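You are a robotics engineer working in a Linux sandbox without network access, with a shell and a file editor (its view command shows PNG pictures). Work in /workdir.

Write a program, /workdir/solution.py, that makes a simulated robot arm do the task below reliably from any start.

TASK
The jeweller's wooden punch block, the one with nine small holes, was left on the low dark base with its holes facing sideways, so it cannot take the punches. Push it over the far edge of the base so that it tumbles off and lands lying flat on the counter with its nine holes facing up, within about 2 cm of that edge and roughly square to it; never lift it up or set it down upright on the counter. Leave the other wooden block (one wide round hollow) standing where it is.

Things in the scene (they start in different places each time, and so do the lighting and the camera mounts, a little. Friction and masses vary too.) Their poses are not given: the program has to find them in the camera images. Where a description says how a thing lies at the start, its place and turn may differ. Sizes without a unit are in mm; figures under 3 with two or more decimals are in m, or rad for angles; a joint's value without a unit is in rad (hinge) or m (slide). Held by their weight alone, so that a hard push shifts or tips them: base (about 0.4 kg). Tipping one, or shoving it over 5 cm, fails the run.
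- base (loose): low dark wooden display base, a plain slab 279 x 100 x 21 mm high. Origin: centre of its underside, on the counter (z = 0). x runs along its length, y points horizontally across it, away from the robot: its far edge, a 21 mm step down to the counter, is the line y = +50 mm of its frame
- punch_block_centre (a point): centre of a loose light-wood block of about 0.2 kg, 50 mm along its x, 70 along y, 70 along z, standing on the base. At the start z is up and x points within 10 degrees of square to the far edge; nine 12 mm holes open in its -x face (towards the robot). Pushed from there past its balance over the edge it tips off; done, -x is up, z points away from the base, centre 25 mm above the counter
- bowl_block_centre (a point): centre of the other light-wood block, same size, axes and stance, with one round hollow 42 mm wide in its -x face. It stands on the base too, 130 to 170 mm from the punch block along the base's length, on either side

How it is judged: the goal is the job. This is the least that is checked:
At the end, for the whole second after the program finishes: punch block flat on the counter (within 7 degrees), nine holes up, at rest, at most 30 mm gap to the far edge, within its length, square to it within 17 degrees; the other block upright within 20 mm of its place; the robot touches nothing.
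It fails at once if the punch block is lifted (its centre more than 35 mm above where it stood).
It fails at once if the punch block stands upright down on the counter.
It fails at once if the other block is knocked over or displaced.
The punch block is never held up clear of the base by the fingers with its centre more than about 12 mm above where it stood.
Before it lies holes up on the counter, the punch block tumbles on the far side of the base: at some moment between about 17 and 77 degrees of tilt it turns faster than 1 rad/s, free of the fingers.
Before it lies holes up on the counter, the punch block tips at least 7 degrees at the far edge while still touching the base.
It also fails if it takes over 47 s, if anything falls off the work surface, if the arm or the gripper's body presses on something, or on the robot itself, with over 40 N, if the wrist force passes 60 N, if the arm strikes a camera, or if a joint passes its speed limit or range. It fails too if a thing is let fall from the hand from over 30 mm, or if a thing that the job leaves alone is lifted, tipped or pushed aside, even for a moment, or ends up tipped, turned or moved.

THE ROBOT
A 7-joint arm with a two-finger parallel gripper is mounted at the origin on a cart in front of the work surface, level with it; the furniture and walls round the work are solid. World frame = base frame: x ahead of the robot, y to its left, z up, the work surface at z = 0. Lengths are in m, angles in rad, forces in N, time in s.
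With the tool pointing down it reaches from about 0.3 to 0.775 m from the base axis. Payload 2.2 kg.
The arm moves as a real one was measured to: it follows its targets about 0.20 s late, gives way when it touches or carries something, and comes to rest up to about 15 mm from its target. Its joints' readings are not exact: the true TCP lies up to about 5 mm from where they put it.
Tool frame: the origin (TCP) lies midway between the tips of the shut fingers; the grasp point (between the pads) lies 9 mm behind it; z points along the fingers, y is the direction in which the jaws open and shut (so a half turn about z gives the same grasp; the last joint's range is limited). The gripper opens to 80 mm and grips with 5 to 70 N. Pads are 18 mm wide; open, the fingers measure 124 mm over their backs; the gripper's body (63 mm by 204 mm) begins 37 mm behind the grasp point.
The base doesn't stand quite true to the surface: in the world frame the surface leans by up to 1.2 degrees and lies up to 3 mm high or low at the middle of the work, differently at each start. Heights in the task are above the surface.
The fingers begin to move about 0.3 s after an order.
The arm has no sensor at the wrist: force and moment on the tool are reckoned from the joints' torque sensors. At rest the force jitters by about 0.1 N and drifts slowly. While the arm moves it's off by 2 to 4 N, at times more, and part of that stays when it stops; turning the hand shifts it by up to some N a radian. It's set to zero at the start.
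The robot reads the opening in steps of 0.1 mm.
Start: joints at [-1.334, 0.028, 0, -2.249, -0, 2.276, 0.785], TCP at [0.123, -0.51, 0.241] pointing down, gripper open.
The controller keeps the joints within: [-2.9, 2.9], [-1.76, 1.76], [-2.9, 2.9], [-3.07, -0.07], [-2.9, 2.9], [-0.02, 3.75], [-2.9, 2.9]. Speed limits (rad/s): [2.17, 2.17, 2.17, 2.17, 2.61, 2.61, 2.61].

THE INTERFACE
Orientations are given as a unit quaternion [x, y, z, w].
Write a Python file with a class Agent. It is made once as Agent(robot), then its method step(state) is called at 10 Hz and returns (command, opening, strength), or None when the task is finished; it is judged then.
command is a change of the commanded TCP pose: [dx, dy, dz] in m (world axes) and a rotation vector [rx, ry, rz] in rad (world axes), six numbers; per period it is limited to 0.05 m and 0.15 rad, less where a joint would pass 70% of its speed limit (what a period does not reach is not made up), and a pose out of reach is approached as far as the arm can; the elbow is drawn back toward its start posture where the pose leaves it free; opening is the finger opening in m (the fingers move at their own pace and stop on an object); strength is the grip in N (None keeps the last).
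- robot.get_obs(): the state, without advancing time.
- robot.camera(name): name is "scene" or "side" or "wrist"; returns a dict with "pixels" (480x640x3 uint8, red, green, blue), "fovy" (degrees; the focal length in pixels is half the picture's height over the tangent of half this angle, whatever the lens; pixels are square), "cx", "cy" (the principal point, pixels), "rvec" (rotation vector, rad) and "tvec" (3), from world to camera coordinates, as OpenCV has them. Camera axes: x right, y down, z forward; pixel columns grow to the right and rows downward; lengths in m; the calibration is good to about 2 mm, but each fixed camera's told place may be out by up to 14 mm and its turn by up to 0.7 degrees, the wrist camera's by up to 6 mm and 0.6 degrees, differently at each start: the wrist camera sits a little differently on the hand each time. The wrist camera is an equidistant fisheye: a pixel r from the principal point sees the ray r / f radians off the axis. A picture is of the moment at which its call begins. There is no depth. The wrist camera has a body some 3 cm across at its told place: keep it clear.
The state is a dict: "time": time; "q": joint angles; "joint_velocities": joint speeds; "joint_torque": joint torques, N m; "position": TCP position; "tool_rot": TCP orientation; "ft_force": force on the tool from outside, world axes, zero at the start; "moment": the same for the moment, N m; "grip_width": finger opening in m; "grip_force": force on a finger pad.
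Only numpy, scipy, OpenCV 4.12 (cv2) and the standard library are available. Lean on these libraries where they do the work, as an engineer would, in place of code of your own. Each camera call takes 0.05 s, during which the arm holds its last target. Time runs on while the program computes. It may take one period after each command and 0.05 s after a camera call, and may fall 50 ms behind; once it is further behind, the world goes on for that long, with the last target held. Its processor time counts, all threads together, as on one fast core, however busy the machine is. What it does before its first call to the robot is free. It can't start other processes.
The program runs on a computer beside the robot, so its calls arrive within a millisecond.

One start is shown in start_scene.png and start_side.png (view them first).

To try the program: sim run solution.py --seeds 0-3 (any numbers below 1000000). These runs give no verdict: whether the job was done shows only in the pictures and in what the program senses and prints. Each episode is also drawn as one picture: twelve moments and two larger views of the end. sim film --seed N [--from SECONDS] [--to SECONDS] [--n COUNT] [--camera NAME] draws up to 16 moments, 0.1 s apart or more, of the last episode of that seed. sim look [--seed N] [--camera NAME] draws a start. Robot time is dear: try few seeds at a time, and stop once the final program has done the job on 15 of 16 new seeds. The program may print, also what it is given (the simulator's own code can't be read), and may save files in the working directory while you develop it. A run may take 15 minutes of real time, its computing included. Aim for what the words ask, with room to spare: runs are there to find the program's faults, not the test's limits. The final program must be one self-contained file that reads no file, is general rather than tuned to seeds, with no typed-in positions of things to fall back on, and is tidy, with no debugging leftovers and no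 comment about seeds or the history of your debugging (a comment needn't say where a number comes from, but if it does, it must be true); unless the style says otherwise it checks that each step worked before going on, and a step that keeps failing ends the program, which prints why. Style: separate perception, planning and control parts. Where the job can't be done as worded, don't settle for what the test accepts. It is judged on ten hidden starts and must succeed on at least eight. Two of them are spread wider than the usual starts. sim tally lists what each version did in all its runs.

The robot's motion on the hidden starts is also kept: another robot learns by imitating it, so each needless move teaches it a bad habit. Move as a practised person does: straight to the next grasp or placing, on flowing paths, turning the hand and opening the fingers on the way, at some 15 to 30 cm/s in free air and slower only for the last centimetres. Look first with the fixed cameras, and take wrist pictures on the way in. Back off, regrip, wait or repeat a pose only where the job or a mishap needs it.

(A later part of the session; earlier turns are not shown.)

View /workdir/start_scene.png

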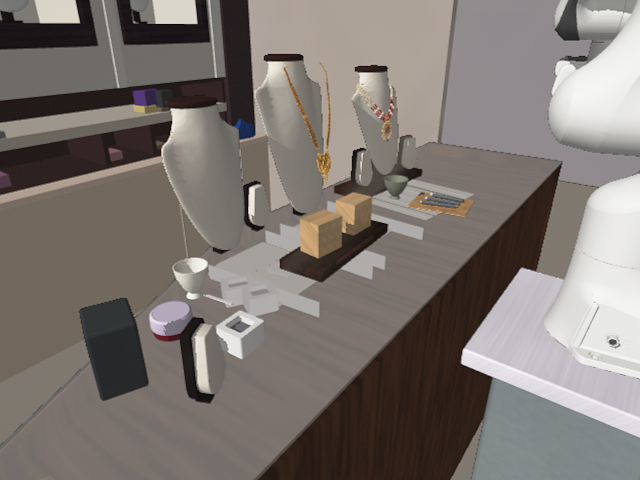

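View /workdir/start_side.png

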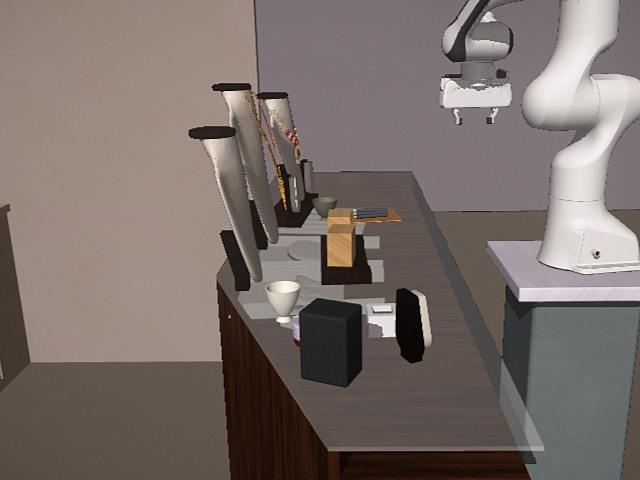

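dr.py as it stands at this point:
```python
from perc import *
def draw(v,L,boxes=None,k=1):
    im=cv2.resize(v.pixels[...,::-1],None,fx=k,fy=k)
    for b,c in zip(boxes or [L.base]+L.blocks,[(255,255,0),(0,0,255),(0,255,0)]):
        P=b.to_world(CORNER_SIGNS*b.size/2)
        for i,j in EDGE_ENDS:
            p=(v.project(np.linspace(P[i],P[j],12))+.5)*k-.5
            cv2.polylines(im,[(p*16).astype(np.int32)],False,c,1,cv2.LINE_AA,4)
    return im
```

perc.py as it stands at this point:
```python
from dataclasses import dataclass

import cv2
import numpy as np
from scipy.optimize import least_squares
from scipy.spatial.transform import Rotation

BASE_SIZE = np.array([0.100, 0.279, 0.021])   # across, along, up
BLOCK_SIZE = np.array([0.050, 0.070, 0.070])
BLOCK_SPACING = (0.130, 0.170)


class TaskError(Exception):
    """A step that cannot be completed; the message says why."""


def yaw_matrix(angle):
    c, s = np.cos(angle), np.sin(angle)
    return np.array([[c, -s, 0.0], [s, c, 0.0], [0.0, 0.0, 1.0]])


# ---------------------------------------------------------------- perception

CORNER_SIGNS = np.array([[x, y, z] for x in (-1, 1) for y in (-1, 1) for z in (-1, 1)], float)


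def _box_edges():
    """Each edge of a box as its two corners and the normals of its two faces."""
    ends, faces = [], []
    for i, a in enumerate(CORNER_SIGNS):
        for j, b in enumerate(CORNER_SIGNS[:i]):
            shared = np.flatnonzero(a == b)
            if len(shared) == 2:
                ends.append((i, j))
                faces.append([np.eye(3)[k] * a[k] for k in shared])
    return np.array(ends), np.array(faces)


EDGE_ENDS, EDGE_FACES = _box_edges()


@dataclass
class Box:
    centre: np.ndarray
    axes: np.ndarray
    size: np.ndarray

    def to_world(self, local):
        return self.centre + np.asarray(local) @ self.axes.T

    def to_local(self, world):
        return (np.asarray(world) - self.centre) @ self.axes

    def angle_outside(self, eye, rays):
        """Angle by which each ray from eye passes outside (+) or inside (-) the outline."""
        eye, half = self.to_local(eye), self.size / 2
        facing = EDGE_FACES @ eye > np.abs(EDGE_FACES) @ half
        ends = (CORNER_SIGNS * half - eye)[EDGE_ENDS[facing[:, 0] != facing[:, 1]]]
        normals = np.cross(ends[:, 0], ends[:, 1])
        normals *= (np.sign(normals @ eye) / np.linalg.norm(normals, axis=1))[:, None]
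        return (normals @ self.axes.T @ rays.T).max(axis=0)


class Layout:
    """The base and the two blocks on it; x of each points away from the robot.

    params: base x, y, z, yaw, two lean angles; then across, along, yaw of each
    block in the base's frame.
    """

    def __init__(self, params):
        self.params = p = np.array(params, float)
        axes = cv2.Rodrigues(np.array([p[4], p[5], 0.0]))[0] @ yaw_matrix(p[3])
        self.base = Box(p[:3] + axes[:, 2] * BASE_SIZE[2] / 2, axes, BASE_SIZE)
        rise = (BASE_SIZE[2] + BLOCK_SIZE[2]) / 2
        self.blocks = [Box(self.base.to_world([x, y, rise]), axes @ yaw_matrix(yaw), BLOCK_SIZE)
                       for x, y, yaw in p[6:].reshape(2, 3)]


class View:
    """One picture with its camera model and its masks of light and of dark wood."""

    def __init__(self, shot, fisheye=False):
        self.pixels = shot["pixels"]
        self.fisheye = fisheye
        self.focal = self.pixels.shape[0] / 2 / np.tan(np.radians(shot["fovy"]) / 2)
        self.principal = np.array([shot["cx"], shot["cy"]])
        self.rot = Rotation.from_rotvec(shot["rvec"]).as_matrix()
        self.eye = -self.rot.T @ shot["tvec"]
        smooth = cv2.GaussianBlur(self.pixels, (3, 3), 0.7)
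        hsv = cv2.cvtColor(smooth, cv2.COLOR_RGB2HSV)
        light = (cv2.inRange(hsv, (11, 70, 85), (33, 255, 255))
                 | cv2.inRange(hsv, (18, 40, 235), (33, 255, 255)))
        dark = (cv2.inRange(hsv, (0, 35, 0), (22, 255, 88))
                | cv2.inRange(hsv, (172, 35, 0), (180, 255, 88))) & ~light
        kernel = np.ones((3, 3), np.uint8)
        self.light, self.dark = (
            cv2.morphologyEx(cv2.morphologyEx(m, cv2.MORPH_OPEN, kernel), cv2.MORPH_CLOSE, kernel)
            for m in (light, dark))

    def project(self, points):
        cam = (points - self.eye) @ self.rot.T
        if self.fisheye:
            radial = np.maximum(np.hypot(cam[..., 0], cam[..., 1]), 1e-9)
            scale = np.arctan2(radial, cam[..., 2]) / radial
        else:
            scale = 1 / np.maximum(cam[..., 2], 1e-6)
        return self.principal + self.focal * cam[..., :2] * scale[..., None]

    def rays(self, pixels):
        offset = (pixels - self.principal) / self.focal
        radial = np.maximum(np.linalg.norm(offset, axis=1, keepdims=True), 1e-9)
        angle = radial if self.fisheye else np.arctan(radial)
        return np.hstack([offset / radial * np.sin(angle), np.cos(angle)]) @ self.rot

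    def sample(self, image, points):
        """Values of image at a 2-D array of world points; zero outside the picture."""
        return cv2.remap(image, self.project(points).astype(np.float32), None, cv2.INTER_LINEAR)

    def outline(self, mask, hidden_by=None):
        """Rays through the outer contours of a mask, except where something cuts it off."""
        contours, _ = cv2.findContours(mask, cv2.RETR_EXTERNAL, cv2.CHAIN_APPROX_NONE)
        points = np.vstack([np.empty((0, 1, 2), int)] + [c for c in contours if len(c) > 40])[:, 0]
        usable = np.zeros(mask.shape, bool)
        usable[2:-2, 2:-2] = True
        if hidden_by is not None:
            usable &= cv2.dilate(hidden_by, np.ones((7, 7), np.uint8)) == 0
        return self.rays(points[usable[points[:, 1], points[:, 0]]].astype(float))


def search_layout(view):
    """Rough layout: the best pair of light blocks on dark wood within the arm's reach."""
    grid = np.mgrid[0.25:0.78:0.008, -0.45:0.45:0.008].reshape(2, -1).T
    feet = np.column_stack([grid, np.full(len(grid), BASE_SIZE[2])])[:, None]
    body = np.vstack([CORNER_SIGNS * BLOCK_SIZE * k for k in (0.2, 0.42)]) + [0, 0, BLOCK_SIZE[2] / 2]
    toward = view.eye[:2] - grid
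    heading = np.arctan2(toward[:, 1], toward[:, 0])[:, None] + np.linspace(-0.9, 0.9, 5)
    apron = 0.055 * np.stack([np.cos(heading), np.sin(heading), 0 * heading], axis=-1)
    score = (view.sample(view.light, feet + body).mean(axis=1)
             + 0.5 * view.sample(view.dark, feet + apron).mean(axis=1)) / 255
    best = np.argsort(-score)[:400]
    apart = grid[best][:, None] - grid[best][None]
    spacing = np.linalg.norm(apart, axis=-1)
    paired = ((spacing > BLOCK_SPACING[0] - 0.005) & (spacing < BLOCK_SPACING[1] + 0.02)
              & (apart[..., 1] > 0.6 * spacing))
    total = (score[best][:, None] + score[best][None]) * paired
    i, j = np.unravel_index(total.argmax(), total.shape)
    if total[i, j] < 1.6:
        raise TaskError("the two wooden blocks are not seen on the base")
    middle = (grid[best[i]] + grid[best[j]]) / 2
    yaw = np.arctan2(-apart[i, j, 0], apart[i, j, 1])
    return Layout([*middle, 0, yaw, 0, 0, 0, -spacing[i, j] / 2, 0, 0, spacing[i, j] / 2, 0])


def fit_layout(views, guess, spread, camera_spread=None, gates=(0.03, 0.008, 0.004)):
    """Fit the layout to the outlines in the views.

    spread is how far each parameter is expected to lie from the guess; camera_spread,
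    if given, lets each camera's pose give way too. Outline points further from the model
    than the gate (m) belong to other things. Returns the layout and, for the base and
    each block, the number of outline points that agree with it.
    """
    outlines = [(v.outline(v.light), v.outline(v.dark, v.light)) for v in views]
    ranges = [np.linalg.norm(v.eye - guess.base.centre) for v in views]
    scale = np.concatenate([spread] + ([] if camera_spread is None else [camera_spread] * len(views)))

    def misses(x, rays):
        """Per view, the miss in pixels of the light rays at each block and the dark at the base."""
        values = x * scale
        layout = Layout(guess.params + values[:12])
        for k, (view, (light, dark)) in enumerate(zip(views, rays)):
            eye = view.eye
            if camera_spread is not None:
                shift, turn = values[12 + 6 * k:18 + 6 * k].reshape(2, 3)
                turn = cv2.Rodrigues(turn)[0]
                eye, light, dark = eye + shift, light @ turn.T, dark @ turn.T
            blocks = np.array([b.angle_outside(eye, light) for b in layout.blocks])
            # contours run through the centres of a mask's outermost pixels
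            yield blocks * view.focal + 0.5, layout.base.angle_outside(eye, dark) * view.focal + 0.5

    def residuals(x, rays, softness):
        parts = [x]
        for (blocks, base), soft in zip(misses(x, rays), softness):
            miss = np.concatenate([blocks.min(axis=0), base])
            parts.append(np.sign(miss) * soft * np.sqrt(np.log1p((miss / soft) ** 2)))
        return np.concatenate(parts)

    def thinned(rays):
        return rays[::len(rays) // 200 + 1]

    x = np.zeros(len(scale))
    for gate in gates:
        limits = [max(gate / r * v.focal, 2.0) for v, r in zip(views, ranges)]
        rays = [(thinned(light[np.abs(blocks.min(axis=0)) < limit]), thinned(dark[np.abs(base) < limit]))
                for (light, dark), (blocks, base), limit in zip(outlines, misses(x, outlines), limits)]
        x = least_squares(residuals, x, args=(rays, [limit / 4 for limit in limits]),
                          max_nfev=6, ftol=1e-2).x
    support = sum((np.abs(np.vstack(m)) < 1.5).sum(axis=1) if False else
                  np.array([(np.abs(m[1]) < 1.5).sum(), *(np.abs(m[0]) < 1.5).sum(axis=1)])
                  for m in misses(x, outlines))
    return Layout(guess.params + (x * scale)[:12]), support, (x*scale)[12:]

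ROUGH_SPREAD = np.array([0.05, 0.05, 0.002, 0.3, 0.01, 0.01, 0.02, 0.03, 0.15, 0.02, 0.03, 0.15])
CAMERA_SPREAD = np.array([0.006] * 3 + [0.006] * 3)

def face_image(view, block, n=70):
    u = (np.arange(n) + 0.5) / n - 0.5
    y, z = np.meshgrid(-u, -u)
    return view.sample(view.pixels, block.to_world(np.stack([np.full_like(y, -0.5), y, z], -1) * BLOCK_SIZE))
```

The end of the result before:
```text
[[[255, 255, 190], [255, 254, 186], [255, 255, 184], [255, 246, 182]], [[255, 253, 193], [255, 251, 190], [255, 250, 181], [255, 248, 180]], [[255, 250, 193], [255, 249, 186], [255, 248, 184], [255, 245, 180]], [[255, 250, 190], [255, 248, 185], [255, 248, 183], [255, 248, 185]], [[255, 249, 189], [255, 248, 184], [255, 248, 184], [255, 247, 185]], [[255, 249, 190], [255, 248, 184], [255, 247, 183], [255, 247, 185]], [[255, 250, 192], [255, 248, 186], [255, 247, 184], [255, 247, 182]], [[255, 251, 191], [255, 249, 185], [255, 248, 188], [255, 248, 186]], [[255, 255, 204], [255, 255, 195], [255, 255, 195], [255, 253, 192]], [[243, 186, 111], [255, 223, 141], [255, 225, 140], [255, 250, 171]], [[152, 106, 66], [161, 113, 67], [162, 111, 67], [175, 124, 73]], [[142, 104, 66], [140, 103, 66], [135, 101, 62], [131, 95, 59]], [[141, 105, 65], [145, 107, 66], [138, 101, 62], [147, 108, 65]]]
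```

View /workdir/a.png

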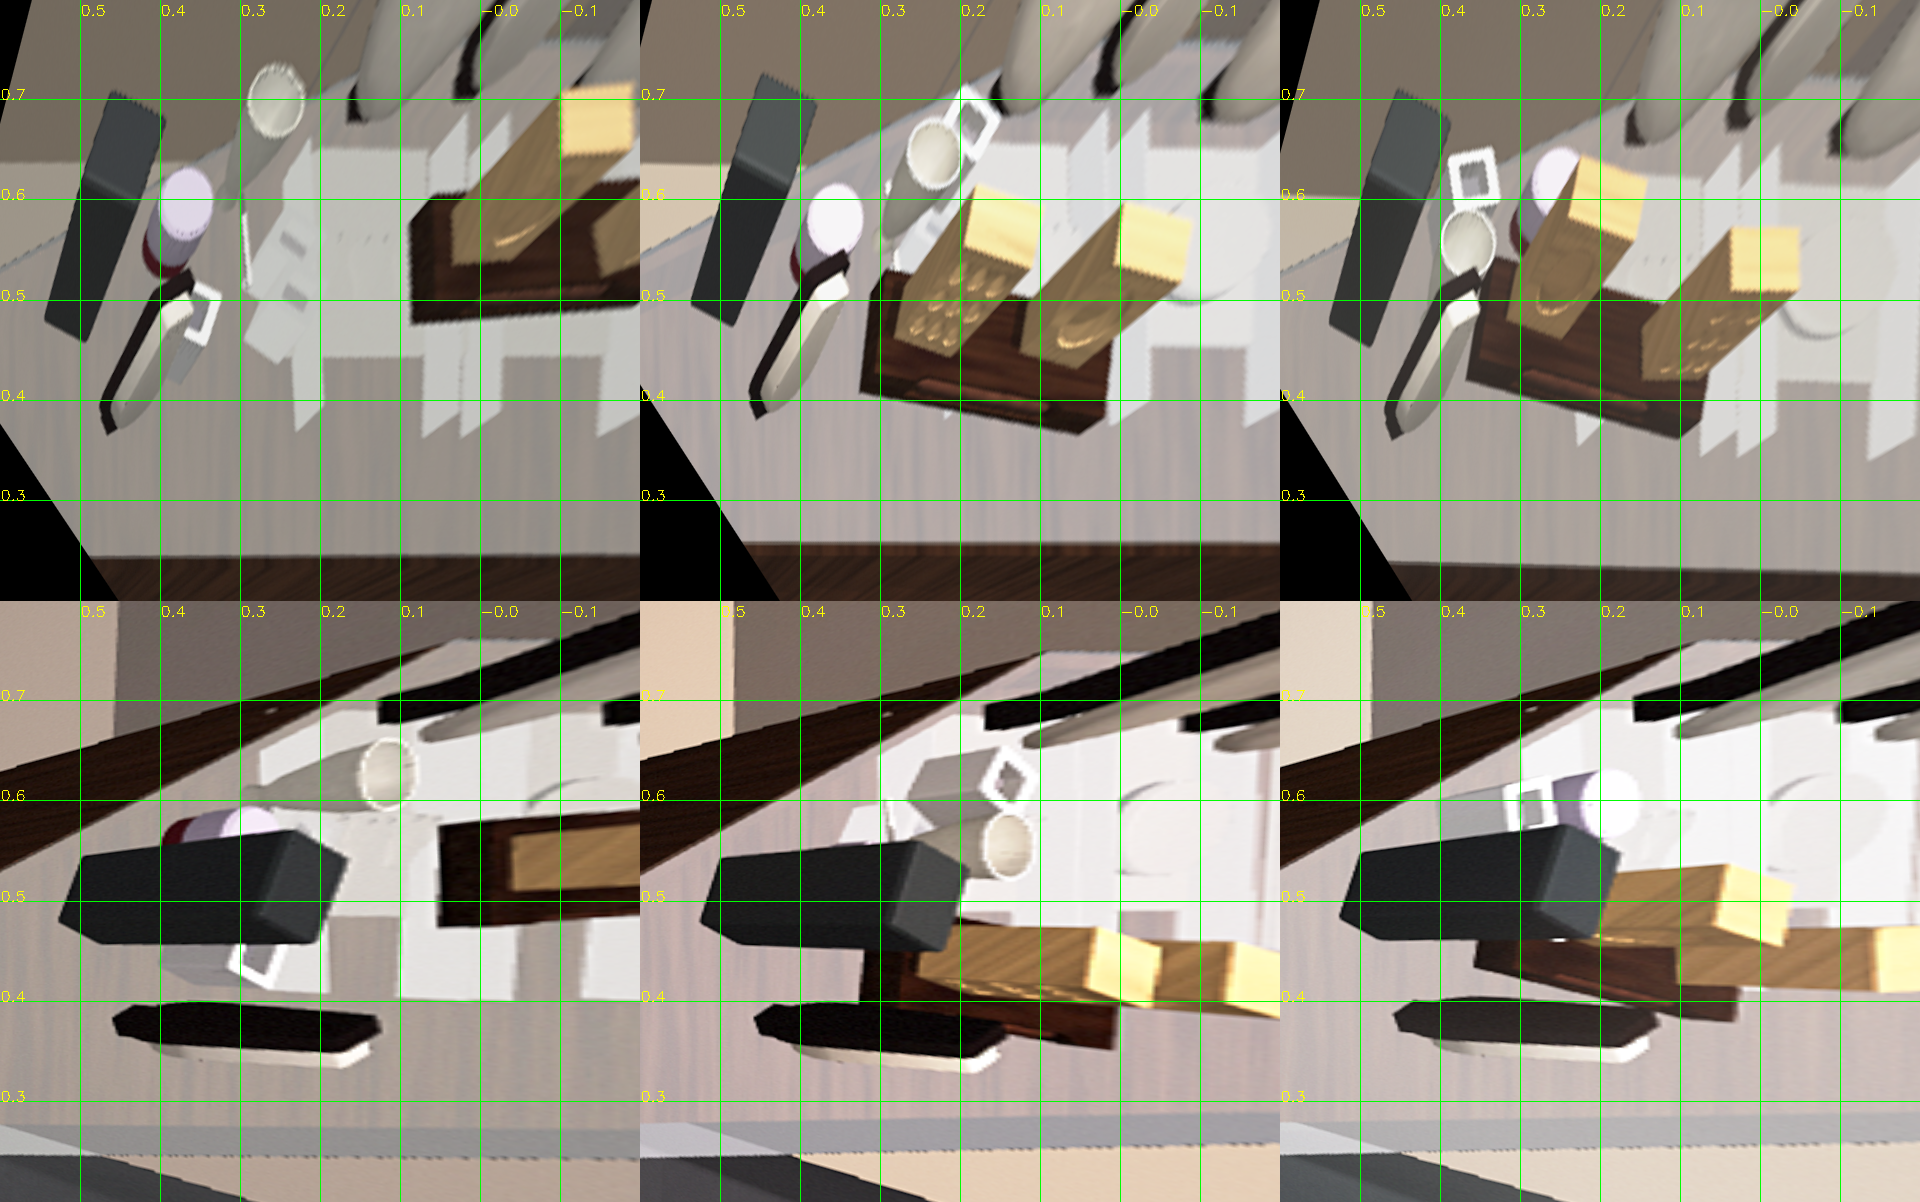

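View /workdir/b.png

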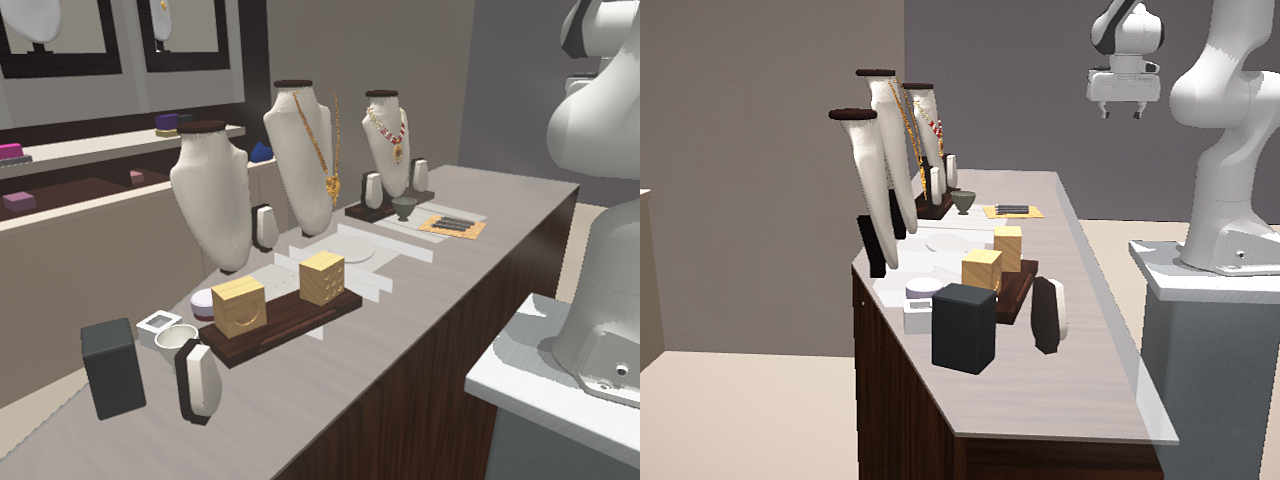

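```bash
cd /workdir; python3 - <<'E'
s=open('perc.py').read()
s=s[:s.index("    support = sum(")]
s=s.replace("(18, 40, 235), (33, 255, 255)","(18, 35, 235), (36, 255, 255)")
s=s.replace("from scipy.optimize","from scipy.interpolate import BSpline\nfrom scipy.optimize")
s+='''    support = sum((np.abs(np.array([*np.pad(base[None], ((0,0),(0,0)))])) < 1.5).sum() * np.array([1,0,0]) + np.array([0, *(np.abs(blocks) < 1.5).sum(axis=1)])
                  for blocks, base in misses(x, outlines))
    return Layout(guess.params + (x * scale)[:12]), support

ROUGH_SPREAD = np.array([0.05, 0.05, 0.002, 0.3, 0.01, 0.01, 0.02, 0.03, 0.15, 0.02, 0.03, 0.15])
FINE_SPREAD = np.array([0.01, 0.01, 0.005, 0.03, 0.004, 0.004, 0.003, 0.003, 0.05, 0.003, 0.003, 0.05])
CAMERA_SPREAD = np.array([0.006] * 3 + [0.006] * 3)

def face_image(view, block, n=70):
    u = (np.arange(n) + 0.5) / n - 0.5
    y, z = np.meshgrid(-u, -u)
    return view.sample(view.pixels, block.to_world(np.stack([np.full_like(y, -0.5), y, z], -1) * BLOCK_SIZE))

def hole_score(view, block):
    """How much of the -x face's shading repeats at the 20 mm pitch of the nine holes, 0 to 1."""
    face = face_image(view, block).mean(axis=2)[5:65, 5:65].astype(np.float32)
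    face = face - cv2.GaussianBlur(face, (0, 0), 8)
    cells = face.reshape(3, 20, 3, 20).transpose(0, 2, 1, 3).reshape(9, 20, 20)
    return cells.mean(axis=0).var() / (cells.var() + 1.0)
'''
open('perc.py','w').write(s)
E
cat > rest.py <<'E'

PITCH = np.radians(25)
LEAN = np.radians(12)
PUSH_HEIGHT = 0.027
TIP_LEAD = 0.008
OPENING = 0.030
PUSH_SPEED = 0.035
CRUISE = 0.28
END = 0.015

def plan(L, k, start):
    b=L.base; blk=L.blocks[k]
    c=b.to_local(blk.centre); side=1 if k else -1
    yaw=L.params[8+3*k]
    face=c[0]-0.025-0.025*abs(np.sin(yaw))-TIP_LEAD
    h=BASE_SIZE[2]/2+PUSH_HEIGHT
    P=lambda x,z:b.to_world([x,c[1],h+z])
    hover=P(face-0.04,0.13)
    mid=(start+hover)/2; mid[:2]*=max(1,0.40/np.linalg.norm(mid[:2])); mid[2]=0.22
    pts=np.array([start,mid,hover,P(face-0.035,0.03),P(face-0.028,0),P(face-0.008,0)])
    rot=Rotation.from_matrix(b.axes)*Rotation.from_euler('x',-side*LEAN)*Rotation.from_euler('y',-PITCH)*Rotation.from_euler('x',np.pi)
    return pts,P(0.05-END-TIP_LEAD,0),rot

import pickle,os,time
class Agent:
    def __init__(s,robot):
        s.r=robot; s.g=s.run(); s.log=[]; s.shots=[]; s.hist=[]
    def step(s,st):
        s.st=st
        o=next(s.g,None)
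        if o is None: pickle.dump((s.log,s.shots),open('data/run_%.3f_%.3f.pkl'%tuple(s.L0.params[:2]),'wb'));print('%.3f_%.3f'%tuple(s.L0.params[:2]))
        return o
    def cam(s,n):
        d=s.r.camera(n); s.shots.append((n,s.st['time'],d,getattr(s,'L',None) and s.L.params,s.st)); return View(d,n=='wrist')
    def cmd(s,p,R):
        st=s.st;t=st['time']
        T=np.array([h[0] for h in s.hist]);PP=np.array([h[1] for h in s.hist])
        old=np.array([np.interp(t-0.2,T,PP[:,i]) for i in range(3)])
        oldR=s.hist[max(0,np.searchsorted(T,t-0.2+1e-6)-1)][2]
        e=old-st['position']; eR=(oldR*Rotation.from_quat(st['tool_rot']).inv()).as_rotvec()
        c=np.concatenate([p-s.hist[-1][1]+0.2*e,(R*s.hist[-1][2].inv()).as_rotvec()+0.1*eR])
        s.hist.append((t+0.1,p,R)); s.log.append((st,p,R.as_quat(),c,e,eR))
        return c,OPENING,20
    def run(s):
        vs=[s.cam('scene'),s.cam('side')]
        g,_=fit_layout(vs[:1],search_layout(vs[0]),ROUGH_SPREAD,CAMERA_SPREAD,gates=(0.035,0.015,0.006))
        s.L,sup=fit_layout(vs,g,ROUGH_SPREAD,CAMERA_SPREAD,gates=(0.035,0.015,0.006)); s.L0=s.L
        sc=[hole_score(vs[0],b) for b in g.blocks]; k=int(np.argmax(sc)); print(sc,s.L.params.round(3))
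        s.st=s.r.get_obs()
        start=s.st['position'];R0=Rotation.from_quat(s.st['tool_rot'])
        s.hist=[(s.st['time'],start,R0)]
        u=0;v=0;U=np.linspace(0,1,200);n=0
        pts,end,R=plan(s.L,k,start)
        while u<1:
            n+=1
            if n%3==0 and 0.1<u<0.8:
                t=time.process_time()
                w=s.cam('wrist')
                px=w.project(s.L.blocks[k].centre)
                if 60<px[0]<580 and 60<px[1]<400:
                    L,sup=fit_layout([w],s.L,FINE_SPREAD,gates=(0.025,0.008,0.003))
                    print('%.2f u%.2f'%(s.st['time'],u),L.params.round(3),sup,np.round([hole_score(w,b) for b in L.blocks],2),round(time.process_time()-t,3))
                    if sup[0]>150 and sup[1+k]>150: s.L=L
            p2,end,R=plan(s.L,k,start); pts+=0.5*(p2-pts)
            sp=BSpline([0,0,0,0,.45,.75,1,1,1,1],pts,3)
            arc=np.r_[0,np.cumsum(np.linalg.norm(np.diff(sp(U),axis=0),axis=1))]
            a=np.interp(u,U,arc)
            v=min(v+0.07,CRUISE,np.sqrt(PUSH_SPEED**2+2*0.25*max(arc[-1]-a-v*.1,0)))
            a+=v*.1;u=np.interp(a,arc,U)
            f=min(1,a/(arc[-1]-0.07));f=f*f*(3-2*f)
            p=sp(u)
            yield s.cmd(p,Rotation.from_rotvec(f*(R*R0.inv()).as_rotvec())*R0)
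        print('push',s.st['time'])
        while np.linalg.norm(end-p)>1e-6:
            d=end-p;p=p+d*min(1,PUSH_SPEED*.1/np.linalg.norm(d))
            n+=1
            if n%4==0: s.cam('wrist')
            yield s.cmd(p,R)
        print('pushed',s.st['time'])
        for i in range(7):
            if i%2==0: s.cam('wrist')
            yield s.cmd(p,R)
        for i in range(6):
            p=p+s.L.base.axes@np.array([-.005,0,.01])
            yield s.cmd(p,R)
        for i in range(3): yield s.cmd(p,R)
        s.cam('wrist');s.cam('scene');s.cam('side')
E
cat perc.py rest.py > dev.py; sim run dev.py --seeds 0-1; ls pics
```

```text
seed 0: ran (8.67 s, 0.12 s of it while the program computed)
  peaks (forces smoothed over 0.04 s; joint_speed as a share of its limit): {'wrist_N': 1.29, 'joint_speed': 0.69}
  printed:
    [np.float32(0.52935535), np.float32(0.10278138)] [ 0.454  0.025 -0.001 -0.331  0.022  0.018  0.017 -0.077  0.04   0.015
      0.07  -0.097]
    1.72 u0.25 [ 0.448  0.032 -0.001 -0.321  0.015  0.014  0.017 -0.072  0.049  0.015
      0.073 -0.103] [276 161  92] [0.47 0.08] 0.03
    2.07 u0.34 [ 0.45   0.03  -0.    -0.323  0.011  0.008  0.016 -0.073  0.063  0.015
      0.073 -0.103] [385 236 174] [0.51 0.04] 0.029
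    2.42 u0.46 [ 0.451  0.028  0.002 -0.321  0.006  0.004  0.016 -0.075  0.055  0.015
      0.071 -0.114] [492 387 300] [0.62 0.06] 0.025
    2.77 u0.65 [ 0.451  0.027  0.002 -0.321  0.001 -0.     0.017 -0.075  0.058  0.016
      0.07  -0.123] [551 429 336] [0.65 0.19] 0.024
    push 3.6167
    pushed 5.4167
    0.454_0.025
seed 1: ran (9.26 s, 0.11 s of it while the program computed)
  peaks (forces smoothed over 0.04 s; joint_speed as a share of its limit): {'wrist_N': 1.91, 'joint_speed': 0.42}
  printed:
    [np.float32(0.46892837), np.float32(0.28671417)] [ 0.466  0.043 -0.001  0.314  0.007  0.008 -0.002 -0.063 -0.01   0.008
      0.079  0.   ]
    2.06 u0.33 [ 0.453  0.05  -0.003  0.337 -0.001  0.007 -0.    -0.066 -0.03   0.009
      0.074 -0.005] [281 278 232] [0.92 0.04] 0.033
    2.41 u0.45 [ 0.455  0.043 -0.001  0.332 -0.011  0.008 -0.001 -0.062 -0.032  0.008
      0.078  0.002] [476 364 301] [0.92 0.04] 0.029
    2.76 u0.63 [ 0.456  0.042  0.001  0.333 -0.019  0.01  -0.001 -0.062 -0.039  0.008
      0.079  0.003] [591 478 379] [0.9  0.04] 0.025
    push 3.6083
    pushed 6.0083
    0.466_0.043
seed 0 drawn, picture: /workdir/pics/film_10_0.png
seed 1 drawn, picture: /workdir/pics/film_10_1.png
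2 run
film_10_0.png
film_10_1.png
```

View /workdir/pics/film_10_0.png

```bash
cd /workdir; cat > t3.py <<'E'
import pickle,sys
from dr import *
np.set_printoptions(precision=1,suppress=True,linewidth=200)
log,shots=pickle.load(open('data/run_%s.pkl'%sys.argv[1],'rb'))
for st,p,q,c,e,eR in log: print('%.2f'%st['time'],st['position']*1e3,e*1e3,np.degrees(eR),st['ft_force'],np.array2string(st['q'],precision=2))
ims=[draw(View(d,True),Layout(P)) if i<6 else d['pixels'][...,::-1] for i,(n,t,d,P,st) in enumerate([s for s in shots if s[0]=='wrist'])]
ims+= [ims[0]*0]*(-len(ims)%4)
cv2.imwrite('a.png',cv2.resize(np.vstack([np.hstack(ims[i:i+4]) for i in range(0,len(ims),4)]),None,fx=.75,fy=.75,interpolation=cv2.INTER_AREA))
E
python3 t3.py 0.454_0.025; sim film --seed 0 --from 4.4 --to 6 --n 16 --camera side
```

View /workdir/a.png

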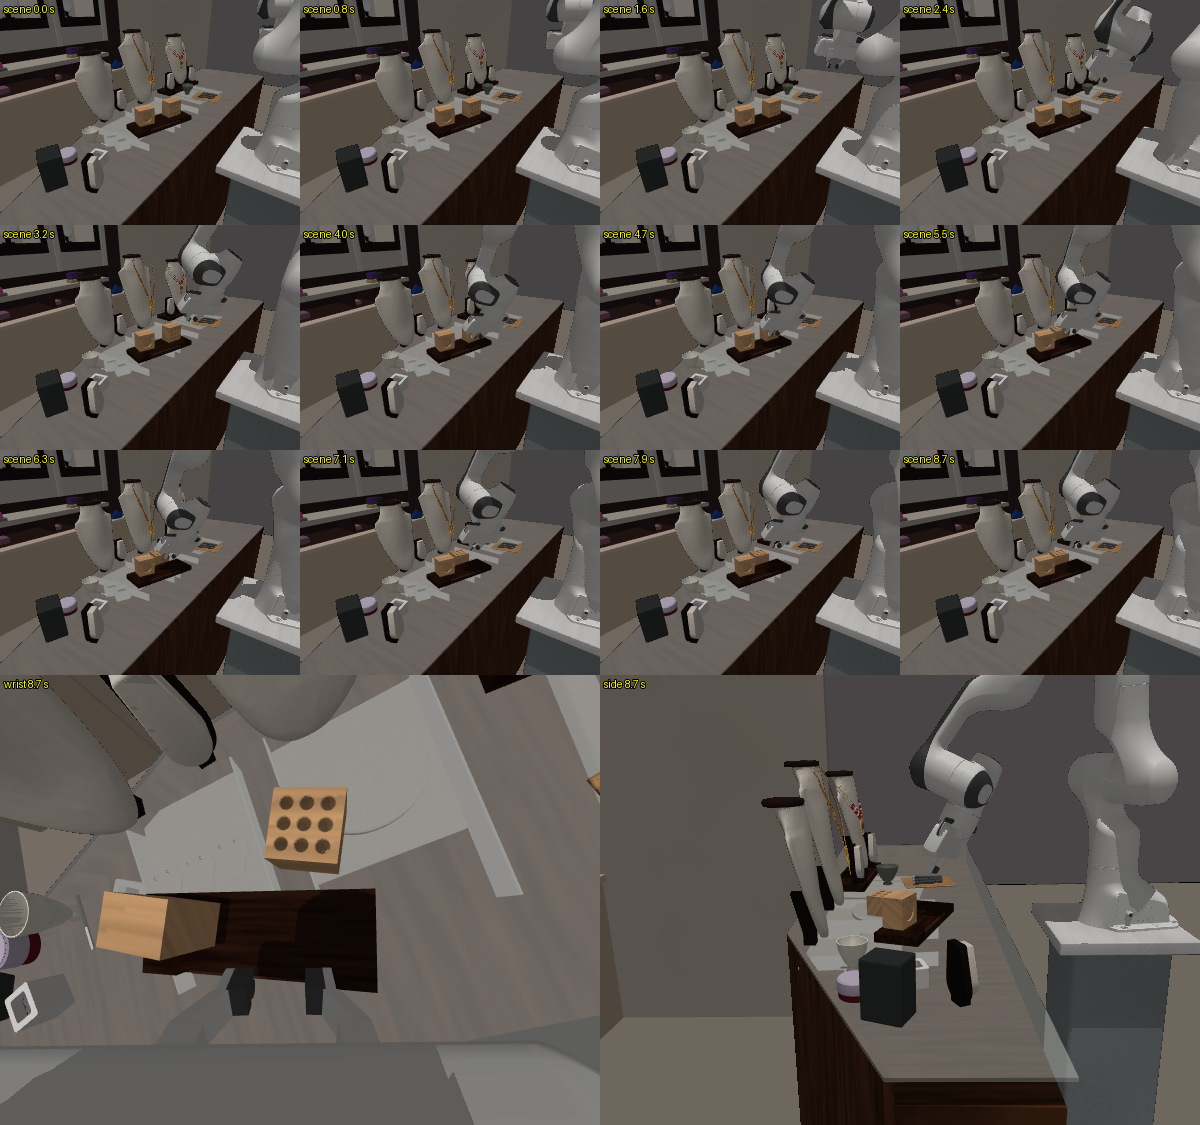

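```text
0.22 [ 123.3 -510.4  240.9] [0. 0. 0.] [0. 0. 0.] [-0.  0.  0.] [-1.33  0.03  0.   -2.25 -0.    2.28  0.79]
0.32 [ 123.3 -510.4  241. ] [-0. -0. -0.] [ 0.  0. -0.] [-0.2 -0.1  0. ] [-1.33  0.03  0.   -2.25 -0.    2.28  0.79]
0.42 [ 124.3 -509.8  240.5] [-1.  -0.6  0.4] [-0.1 -0.  -0.1] [-1.  -0.9  0.6] [-1.33  0.03  0.   -2.25 -0.    2.28  0.79]
0.52 [ 128.3 -506.2  238. ] [-1.1  1.5  2.3] [-0.4 -0.1 -0.6] [-2.  -2.   0.3] [-1.33  0.03  0.01 -2.26  0.    2.28  0.79]
0.62 [ 136.6 -497.1  234.1] [-1.5  4.   5.2] [-0.9 -0.3 -1. ] [-2.1 -2.4 -0.3] [-1.32  0.02  0.02 -2.27  0.    2.28  0.8 ]
0.72 [ 149.8 -482.5  230.3] [-3.1  6.8  7.2] [-1.2 -0.7 -1.5] [-2.5 -1.7 -0.9] [-1.3  -0.    0.03 -2.31  0.    2.29  0.81]
0.82 [ 167.3 -462.1  227.5] [-5.3  9.8  7.6] [-1.3 -0.9 -1.7] [-2.2 -1.   0.2] [-1.28 -0.04  0.05 -2.36  0.01  2.31  0.82]
0.92 [ 185.5 -438.1  225.9] [-8.5  9.2  6.6] [-1.3 -0.9 -1.6] [-1.6 -1.7 -0.7] [-1.25 -0.08  0.07 -2.43  0.04  2.34  0.82]
1.02 [ 202.3 -412.1  225.2] [-10.5   6.8   4.6] [-1.3 -1.  -0.8] [-1.3 -1.2 -0.6] [-1.21 -0.14  0.09 -2.49  0.07  2.37  0.82]
1.17 [ 222.3 -373.2  224.3] [-8.8  3.6  1.2] [-0.9 -0.5 -1.3] [-1.8 -0.3 -0.6] [-1.15 -0.22  0.1  -2.59  0.13  2.41  0.79]
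1.27 [ 230.3 -352.2  223.7] [-2.7  6.6 -1.3] [-0.9 -0.8 -0.3] [-2.5 -1.8  0.4] [-1.12 -0.27  0.11 -2.65  0.16  2.44  0.76]
1.37 [ 239.6 -330.3  221.7] [-0.4  4.8 -2.1] [-0.9 -0.8  0.2] [-4.2 -1.2 -0.1] [-1.07 -0.31  0.11 -2.71  0.21  2.47  0.72]
1.52 [ 256.3 -294.2  217. ] [-1.3 -3.  -1.4] [-0.6 -0.2 -0.9] [-3.5 -0.1 -0.6] [-0.98 -0.38  0.11 -2.79  0.28  2.52  0.66]
1.62 [ 265.5 -273.4  214.2] [ 2.8  0.5 -2.5] [-0.6 -0.5  0. ] [-4.3 -1.4 -0.7] [-0.93 -0.41  0.11 -2.84  0.32  2.55  0.63]
1.72 [ 276.6 -251.2  210.8] [ 2.5 -1.3 -2.5] [-0.6 -0.6  0.5] [-5.  -1.2 -1.5] [-0.86 -0.44  0.11 -2.88  0.38  2.59  0.58]
1.87 [ 293.8 -215.5  204.5] [ 0.1 -8.3 -1.4] [-0.3  0.2 -0.8] [-4.8 -0.7 -1.9] [-0.74 -0.47  0.11 -2.94  0.46  2.67  0.53]
1.97 [ 302.5 -195.   200.8] [ 3.1 -2.5 -2.7] [-0.2 -0.   0.1] [-5.1 -1.6 -1.7] [-0.67 -0.48  0.11 -2.97  0.52  2.71  0.49]
2.07 [ 312.5 -171.9  196.5] [ 2.3 -2.9 -3.1] [-0.5  0.   0.8] [-6.5 -2.7 -2.9] [-0.58 -0.48  0.11 -3.    0.6   2.77  0.44]
2.22 [ 326.1 -133.3  190.6] [  1.  -10.6  -4.4] [-0.3  1.2 -0.4] [-7.4 -0.9 -2.9] [-0.43 -0.48  0.13 -3.04  0.75  2.86  0.36]
2.32 [ 332.4 -113.9  188. ] [ 4.8 -4.9 -9. ] [-0.3  1.5  0.5] [-7.6 -2.  -1.8] [-0.34 -0.47  0.13 -3.05  0.86  2.92  0.3 ]
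2.42 [338.4 -95.3 184.6] [  6.9  -3.2 -12.6] [-0.7  1.8  1.1] [-6.9 -2.3 -2.7] [-0.21 -0.45  0.1  -3.05  0.99  2.99  0.21]
2.57 [342.1 -74.1 176.2] [ 13.8   2.7 -16.3] [-1.4  2.2  1.1] [-6.3 -2.2 -2.2] [-0.01 -0.4  -0.   -3.03  1.21  3.08  0.04]
2.67 [343.2 -68.2 170.9] [ 20.5  15.8 -23.3] [-1.8  1.6  2.1] [-6.5 -2.2 -1.8] [ 0.07 -0.36 -0.05 -3.01  1.34  3.11 -0.08]
2.77 [344.7 -65.9 165.6] [ 24.5  25.3 -30.1] [-2.5  1.   2.9] [-6.9 -2.1 -1.7] [ 0.12 -0.32 -0.08 -2.97  1.5   3.12 -0.24]
2.92 [348.  -65.3 156.3] [ 26.5  34.9 -40.4] [-2.4  0.9  3.2] [-6.8 -2.2 -1.5] [ 0.13 -0.26 -0.1  -2.91  1.74  3.12 -0.48]
3.02 [350.1 -64.2 149.3] [ 27.   36.6 -50.2] [-2.   0.7  3.3] [-6.8 -2.2 -1.3] [ 0.13 -0.21 -0.1  -2.87  1.87  3.12 -0.62]
3.12 [351.7 -61.8 140.4] [ 26.7  34.1 -54.1] [-1.7  0.3  3.2] [-6.1 -2.1 -1.5] [ 0.11 -0.16 -0.08 -2.82  2.03  3.12 -0.78]
3.22 [355.2 -57.5 128.9] [ 24.2  29.2 -51.9] [-1.6  0.4  2.9] [-7.3 -2.7 -1. ] [ 0.08 -0.1  -0.06 -2.78  2.19  3.1  -0.96]
3.32 [362.1 -52.5 114.7] [ 19.7  23.2 -49.5] [-1.7  0.6  2.5] [-8.3 -2.4 -1.1] [ 0.05 -0.03 -0.06 -2.73  2.34  3.07 -1.13]
3.42 [372.3 -48.   99.1] [ 14.   17.1 -42.3] [-1.7  0.7  2.1] [-8.9 -1.7 -1.7] [ 0.05  0.05 -0.07 -2.68  2.45  3.04 -1.25]
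3.52 [383.5 -46.3  83.5] [  8.7  13.4 -31.2] [-1.6  0.5  1.9] [-8.9 -0.8 -1.6] [ 0.07  0.12 -0.09 -2.63  2.5   3.02 -1.31]
3.62 [393.1 -45.5  69.1] [  4.1  10.8 -18.4] [-1.5  0.1  1.8] [-8.4 -2.2 -2.9] [ 0.1   0.19 -0.12 -2.59  2.53  3.   -1.33]
3.77 [402.4 -42.8  52.2] [-0.6  6.6 -1.9] [-0.9 -0.6  1.2] [-7.9 -2.1 -2.7] [ 0.17  0.26 -0.17 -2.54  2.54  2.98 -1.33]
3.87 [406.1 -41.2  45.4] [-1.7  4.1  4.9] [-0.4 -0.9  0.6] [-8.5 -2.4 -2.4] [ 0.2   0.29 -0.2  -2.53  2.54  2.97 -1.33]
3.97 [409.8 -41.   41.9] [-2.6  3.   8.4] [ 0.  -1.   0.4] [-9.2 -2.1 -2.5] [ 0.24  0.31 -0.23 -2.51  2.54  2.97 -1.33]
4.07 [413.2 -41.1  40.9] [-3.7  2.4  9.4] [ 0.3 -0.9  0.6] [-10.   -1.2  -2. ] [ 0.27  0.33 -0.26 -2.5   2.54  2.97 -1.31]
4.22 [417.4 -40.9  41.9] [-2.9  0.5  8.4] [ 0.5 -0.7  0.9] [-9.1 -1.1 -3.5] [ 0.32  0.33 -0.3  -2.5   2.53  2.97 -1.29]
4.32 [419.5 -41.1  43.1] [-1.8 -0.4  7.2] [ 0.5 -0.6  0.9] [-9.1 -1.  -4.7] [ 0.34  0.34 -0.31 -2.49  2.51  2.96 -1.26]
4.42 [421.9 -42.3  44.6] [-1.4 -0.1  5.7] [ 0.5 -0.5  0.9] [-9.5 -0.7 -5.1] [ 0.36  0.34 -0.33 -2.49  2.49  2.96 -1.24]
4.52 [424.6 -43.6  46.4] [-1.9  0.5  3.9] [ 0.5 -0.4  0.8] [-9.2 -1.1 -4.6] [ 0.38  0.34 -0.35 -2.49  2.46  2.96 -1.21]
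4.67 [428.8 -45.2  48.7] [-1.1  0.4  1.6] [ 0.4 -0.3  0.8] [-9.6 -1.4 -4.6] [ 0.4   0.34 -0.37 -2.49  2.43  2.96 -1.17]
4.77 [431.  -45.9  49.6] [0.1 0.  0.7] [ 0.3 -0.2  0.7] [-9.8 -1.3 -4.3] [ 0.41  0.34 -0.39 -2.48  2.41  2.95 -1.14]
4.87 [433.5 -47.   50.3] [ 0.3  0.1 -0. ] [ 0.3 -0.1  0.6] [-9.9 -1.4 -3.9] [ 0.43  0.34 -0.4  -2.48  2.39  2.95 -1.12]
4.97 [436.4 -48.   51. ] [-0.4  0.5 -0.7] [ 0.2 -0.1  0.6] [-10.   -1.1  -3.8] [ 0.44  0.35 -0.41 -2.48  2.37  2.95 -1.1 ]
5.12 [441.2 -49.5  51.6] [-0.2  0.2 -1.3] [0.1 0.  0.5] [-9.9 -1.6 -3.3] [ 0.45  0.35 -0.42 -2.47  2.34  2.94 -1.07]
5.22 [443.9 -50.2  51.7] [ 0.5 -0.1 -1.4] [0.1 0.1 0.4] [-10.1  -1.9  -2.7] [ 0.46  0.36 -0.43 -2.47  2.32  2.94 -1.05]
5.32 [446.9 -51.1  51.7] [ 0.2 -0.2 -1.4] [0.1 0.1 0.4] [-9.5 -1.7 -3.6] [ 0.47  0.37 -0.44 -2.46  2.31  2.93 -1.03]
5.42 [450.3 -52.2  51.5] [-1.   0.2 -1.2] [0.  0.1 0.3] [-9.4 -1.6 -3.2] [ 0.47  0.37 -0.45 -2.45  2.29  2.93 -1.01]
5.57 [453.5 -53.3  50.8] [-0.8  0.2 -0.5] [0.1 0.2 0.3] [-9.1 -2.1 -3. ] [ 0.48  0.38 -0.46 -2.45  2.27  2.92 -0.99]
5.67 [454.  -53.5  50. ] [-1.2  0.3  0.3] [0.1 0.1 0.3] [-8.9 -1.9 -2.6] [ 0.49  0.39 -0.47 -2.44  2.27  2.92 -0.99]
5.82 [454.2 -53.5  49.4] [-1.4  0.3  0.9] [0.2 0.1 0.3] [-8.8 -1.9 -2.5] [ 0.5   0.39 -0.48 -2.44  2.27  2.92 -0.98]
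5.92 [454.4 -53.4  49.3] [-1.6  0.2  1.1] [0.2 0.  0.3] [-8.7 -2.1 -2.6] [ 0.51  0.4  -0.48 -2.44  2.26  2.92 -0.97]
6.07 [454.9 -53.5  49.4] [-2.1  0.3  0.9] [0.2 0.1 0.2] [-8.8 -1.9 -2.7] [ 0.52  0.4  -0.49 -2.44  2.26  2.91 -0.97]
6.17 [455.2 -53.5  49.6] [-2.5  0.4  0.7] [0.3 0.1 0.2] [-8.9 -1.8 -3. ] [ 0.53  0.4  -0.5  -2.44  2.26  2.91 -0.96]
6.32 [455.8 -53.7  50. ] [-3.   0.6  0.4] [0.3 0.2 0.2] [-8.7 -1.9 -3.5] [ 0.54  0.4  -0.51 -2.44  2.26  2.91 -0.96]
6.42 [456.1 -53.7  50.1] [-3.3  0.6  0.2] [0.3 0.2 0.2] [-8.9 -1.9 -3.8] [ 0.54  0.4  -0.51 -2.44  2.25  2.91 -0.96]
6.52 [456.4 -54.   50.9] [-5.2  1.4  2.7] [0.4 0.1 0.1] [-8.4 -2.  -4. ] [ 0.55  0.4  -0.52 -2.44  2.25  2.91 -0.95]
6.62 [455.3 -53.8  52.8] [-7.2  2.2  7.5] [ 0.5 -0.  -0. ] [-7.3 -1.9 -4.8] [ 0.56  0.39 -0.53 -2.45  2.23  2.91 -0.94]
6.72 [451.9 -53.1  58. ] [-8.6  3.1 12.3] [ 0.7 -0.3 -0. ] [-6.4 -1.8 -5.4] [ 0.57  0.37 -0.53 -2.46  2.22  2.93 -0.92]
6.82 [447.5 -51.6  66.7] [-8.9  3.2 13.6] [ 1.  -0.6  0. ] [-7.3 -2.  -5.8] [ 0.58  0.34 -0.54 -2.48  2.2   2.96 -0.91]
6.92 [442.5 -49.8  78.1] [-8.7  2.9 12.2] [ 1.2 -0.7  0.1] [-7.3 -1.2 -4.7] [ 0.59  0.29 -0.54 -2.5   2.17  2.99 -0.89]
7.02 [437.1 -48.5  90.9] [-8.   3.2  9.4] [ 1.2 -0.7  0.2] [-7.4 -2.1 -5. ] [ 0.6   0.24 -0.54 -2.53  2.14  3.02 -0.86]
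7.12 [432.3 -46.5 102.2] [-8.   2.8  8.1] [ 0.9 -0.4  0.3] [-7.4 -1.5 -4. ] [ 0.6   0.18 -0.53 -2.56  2.11  3.05 -0.84]
picture: /workdir/pics/part_0_0.png
```

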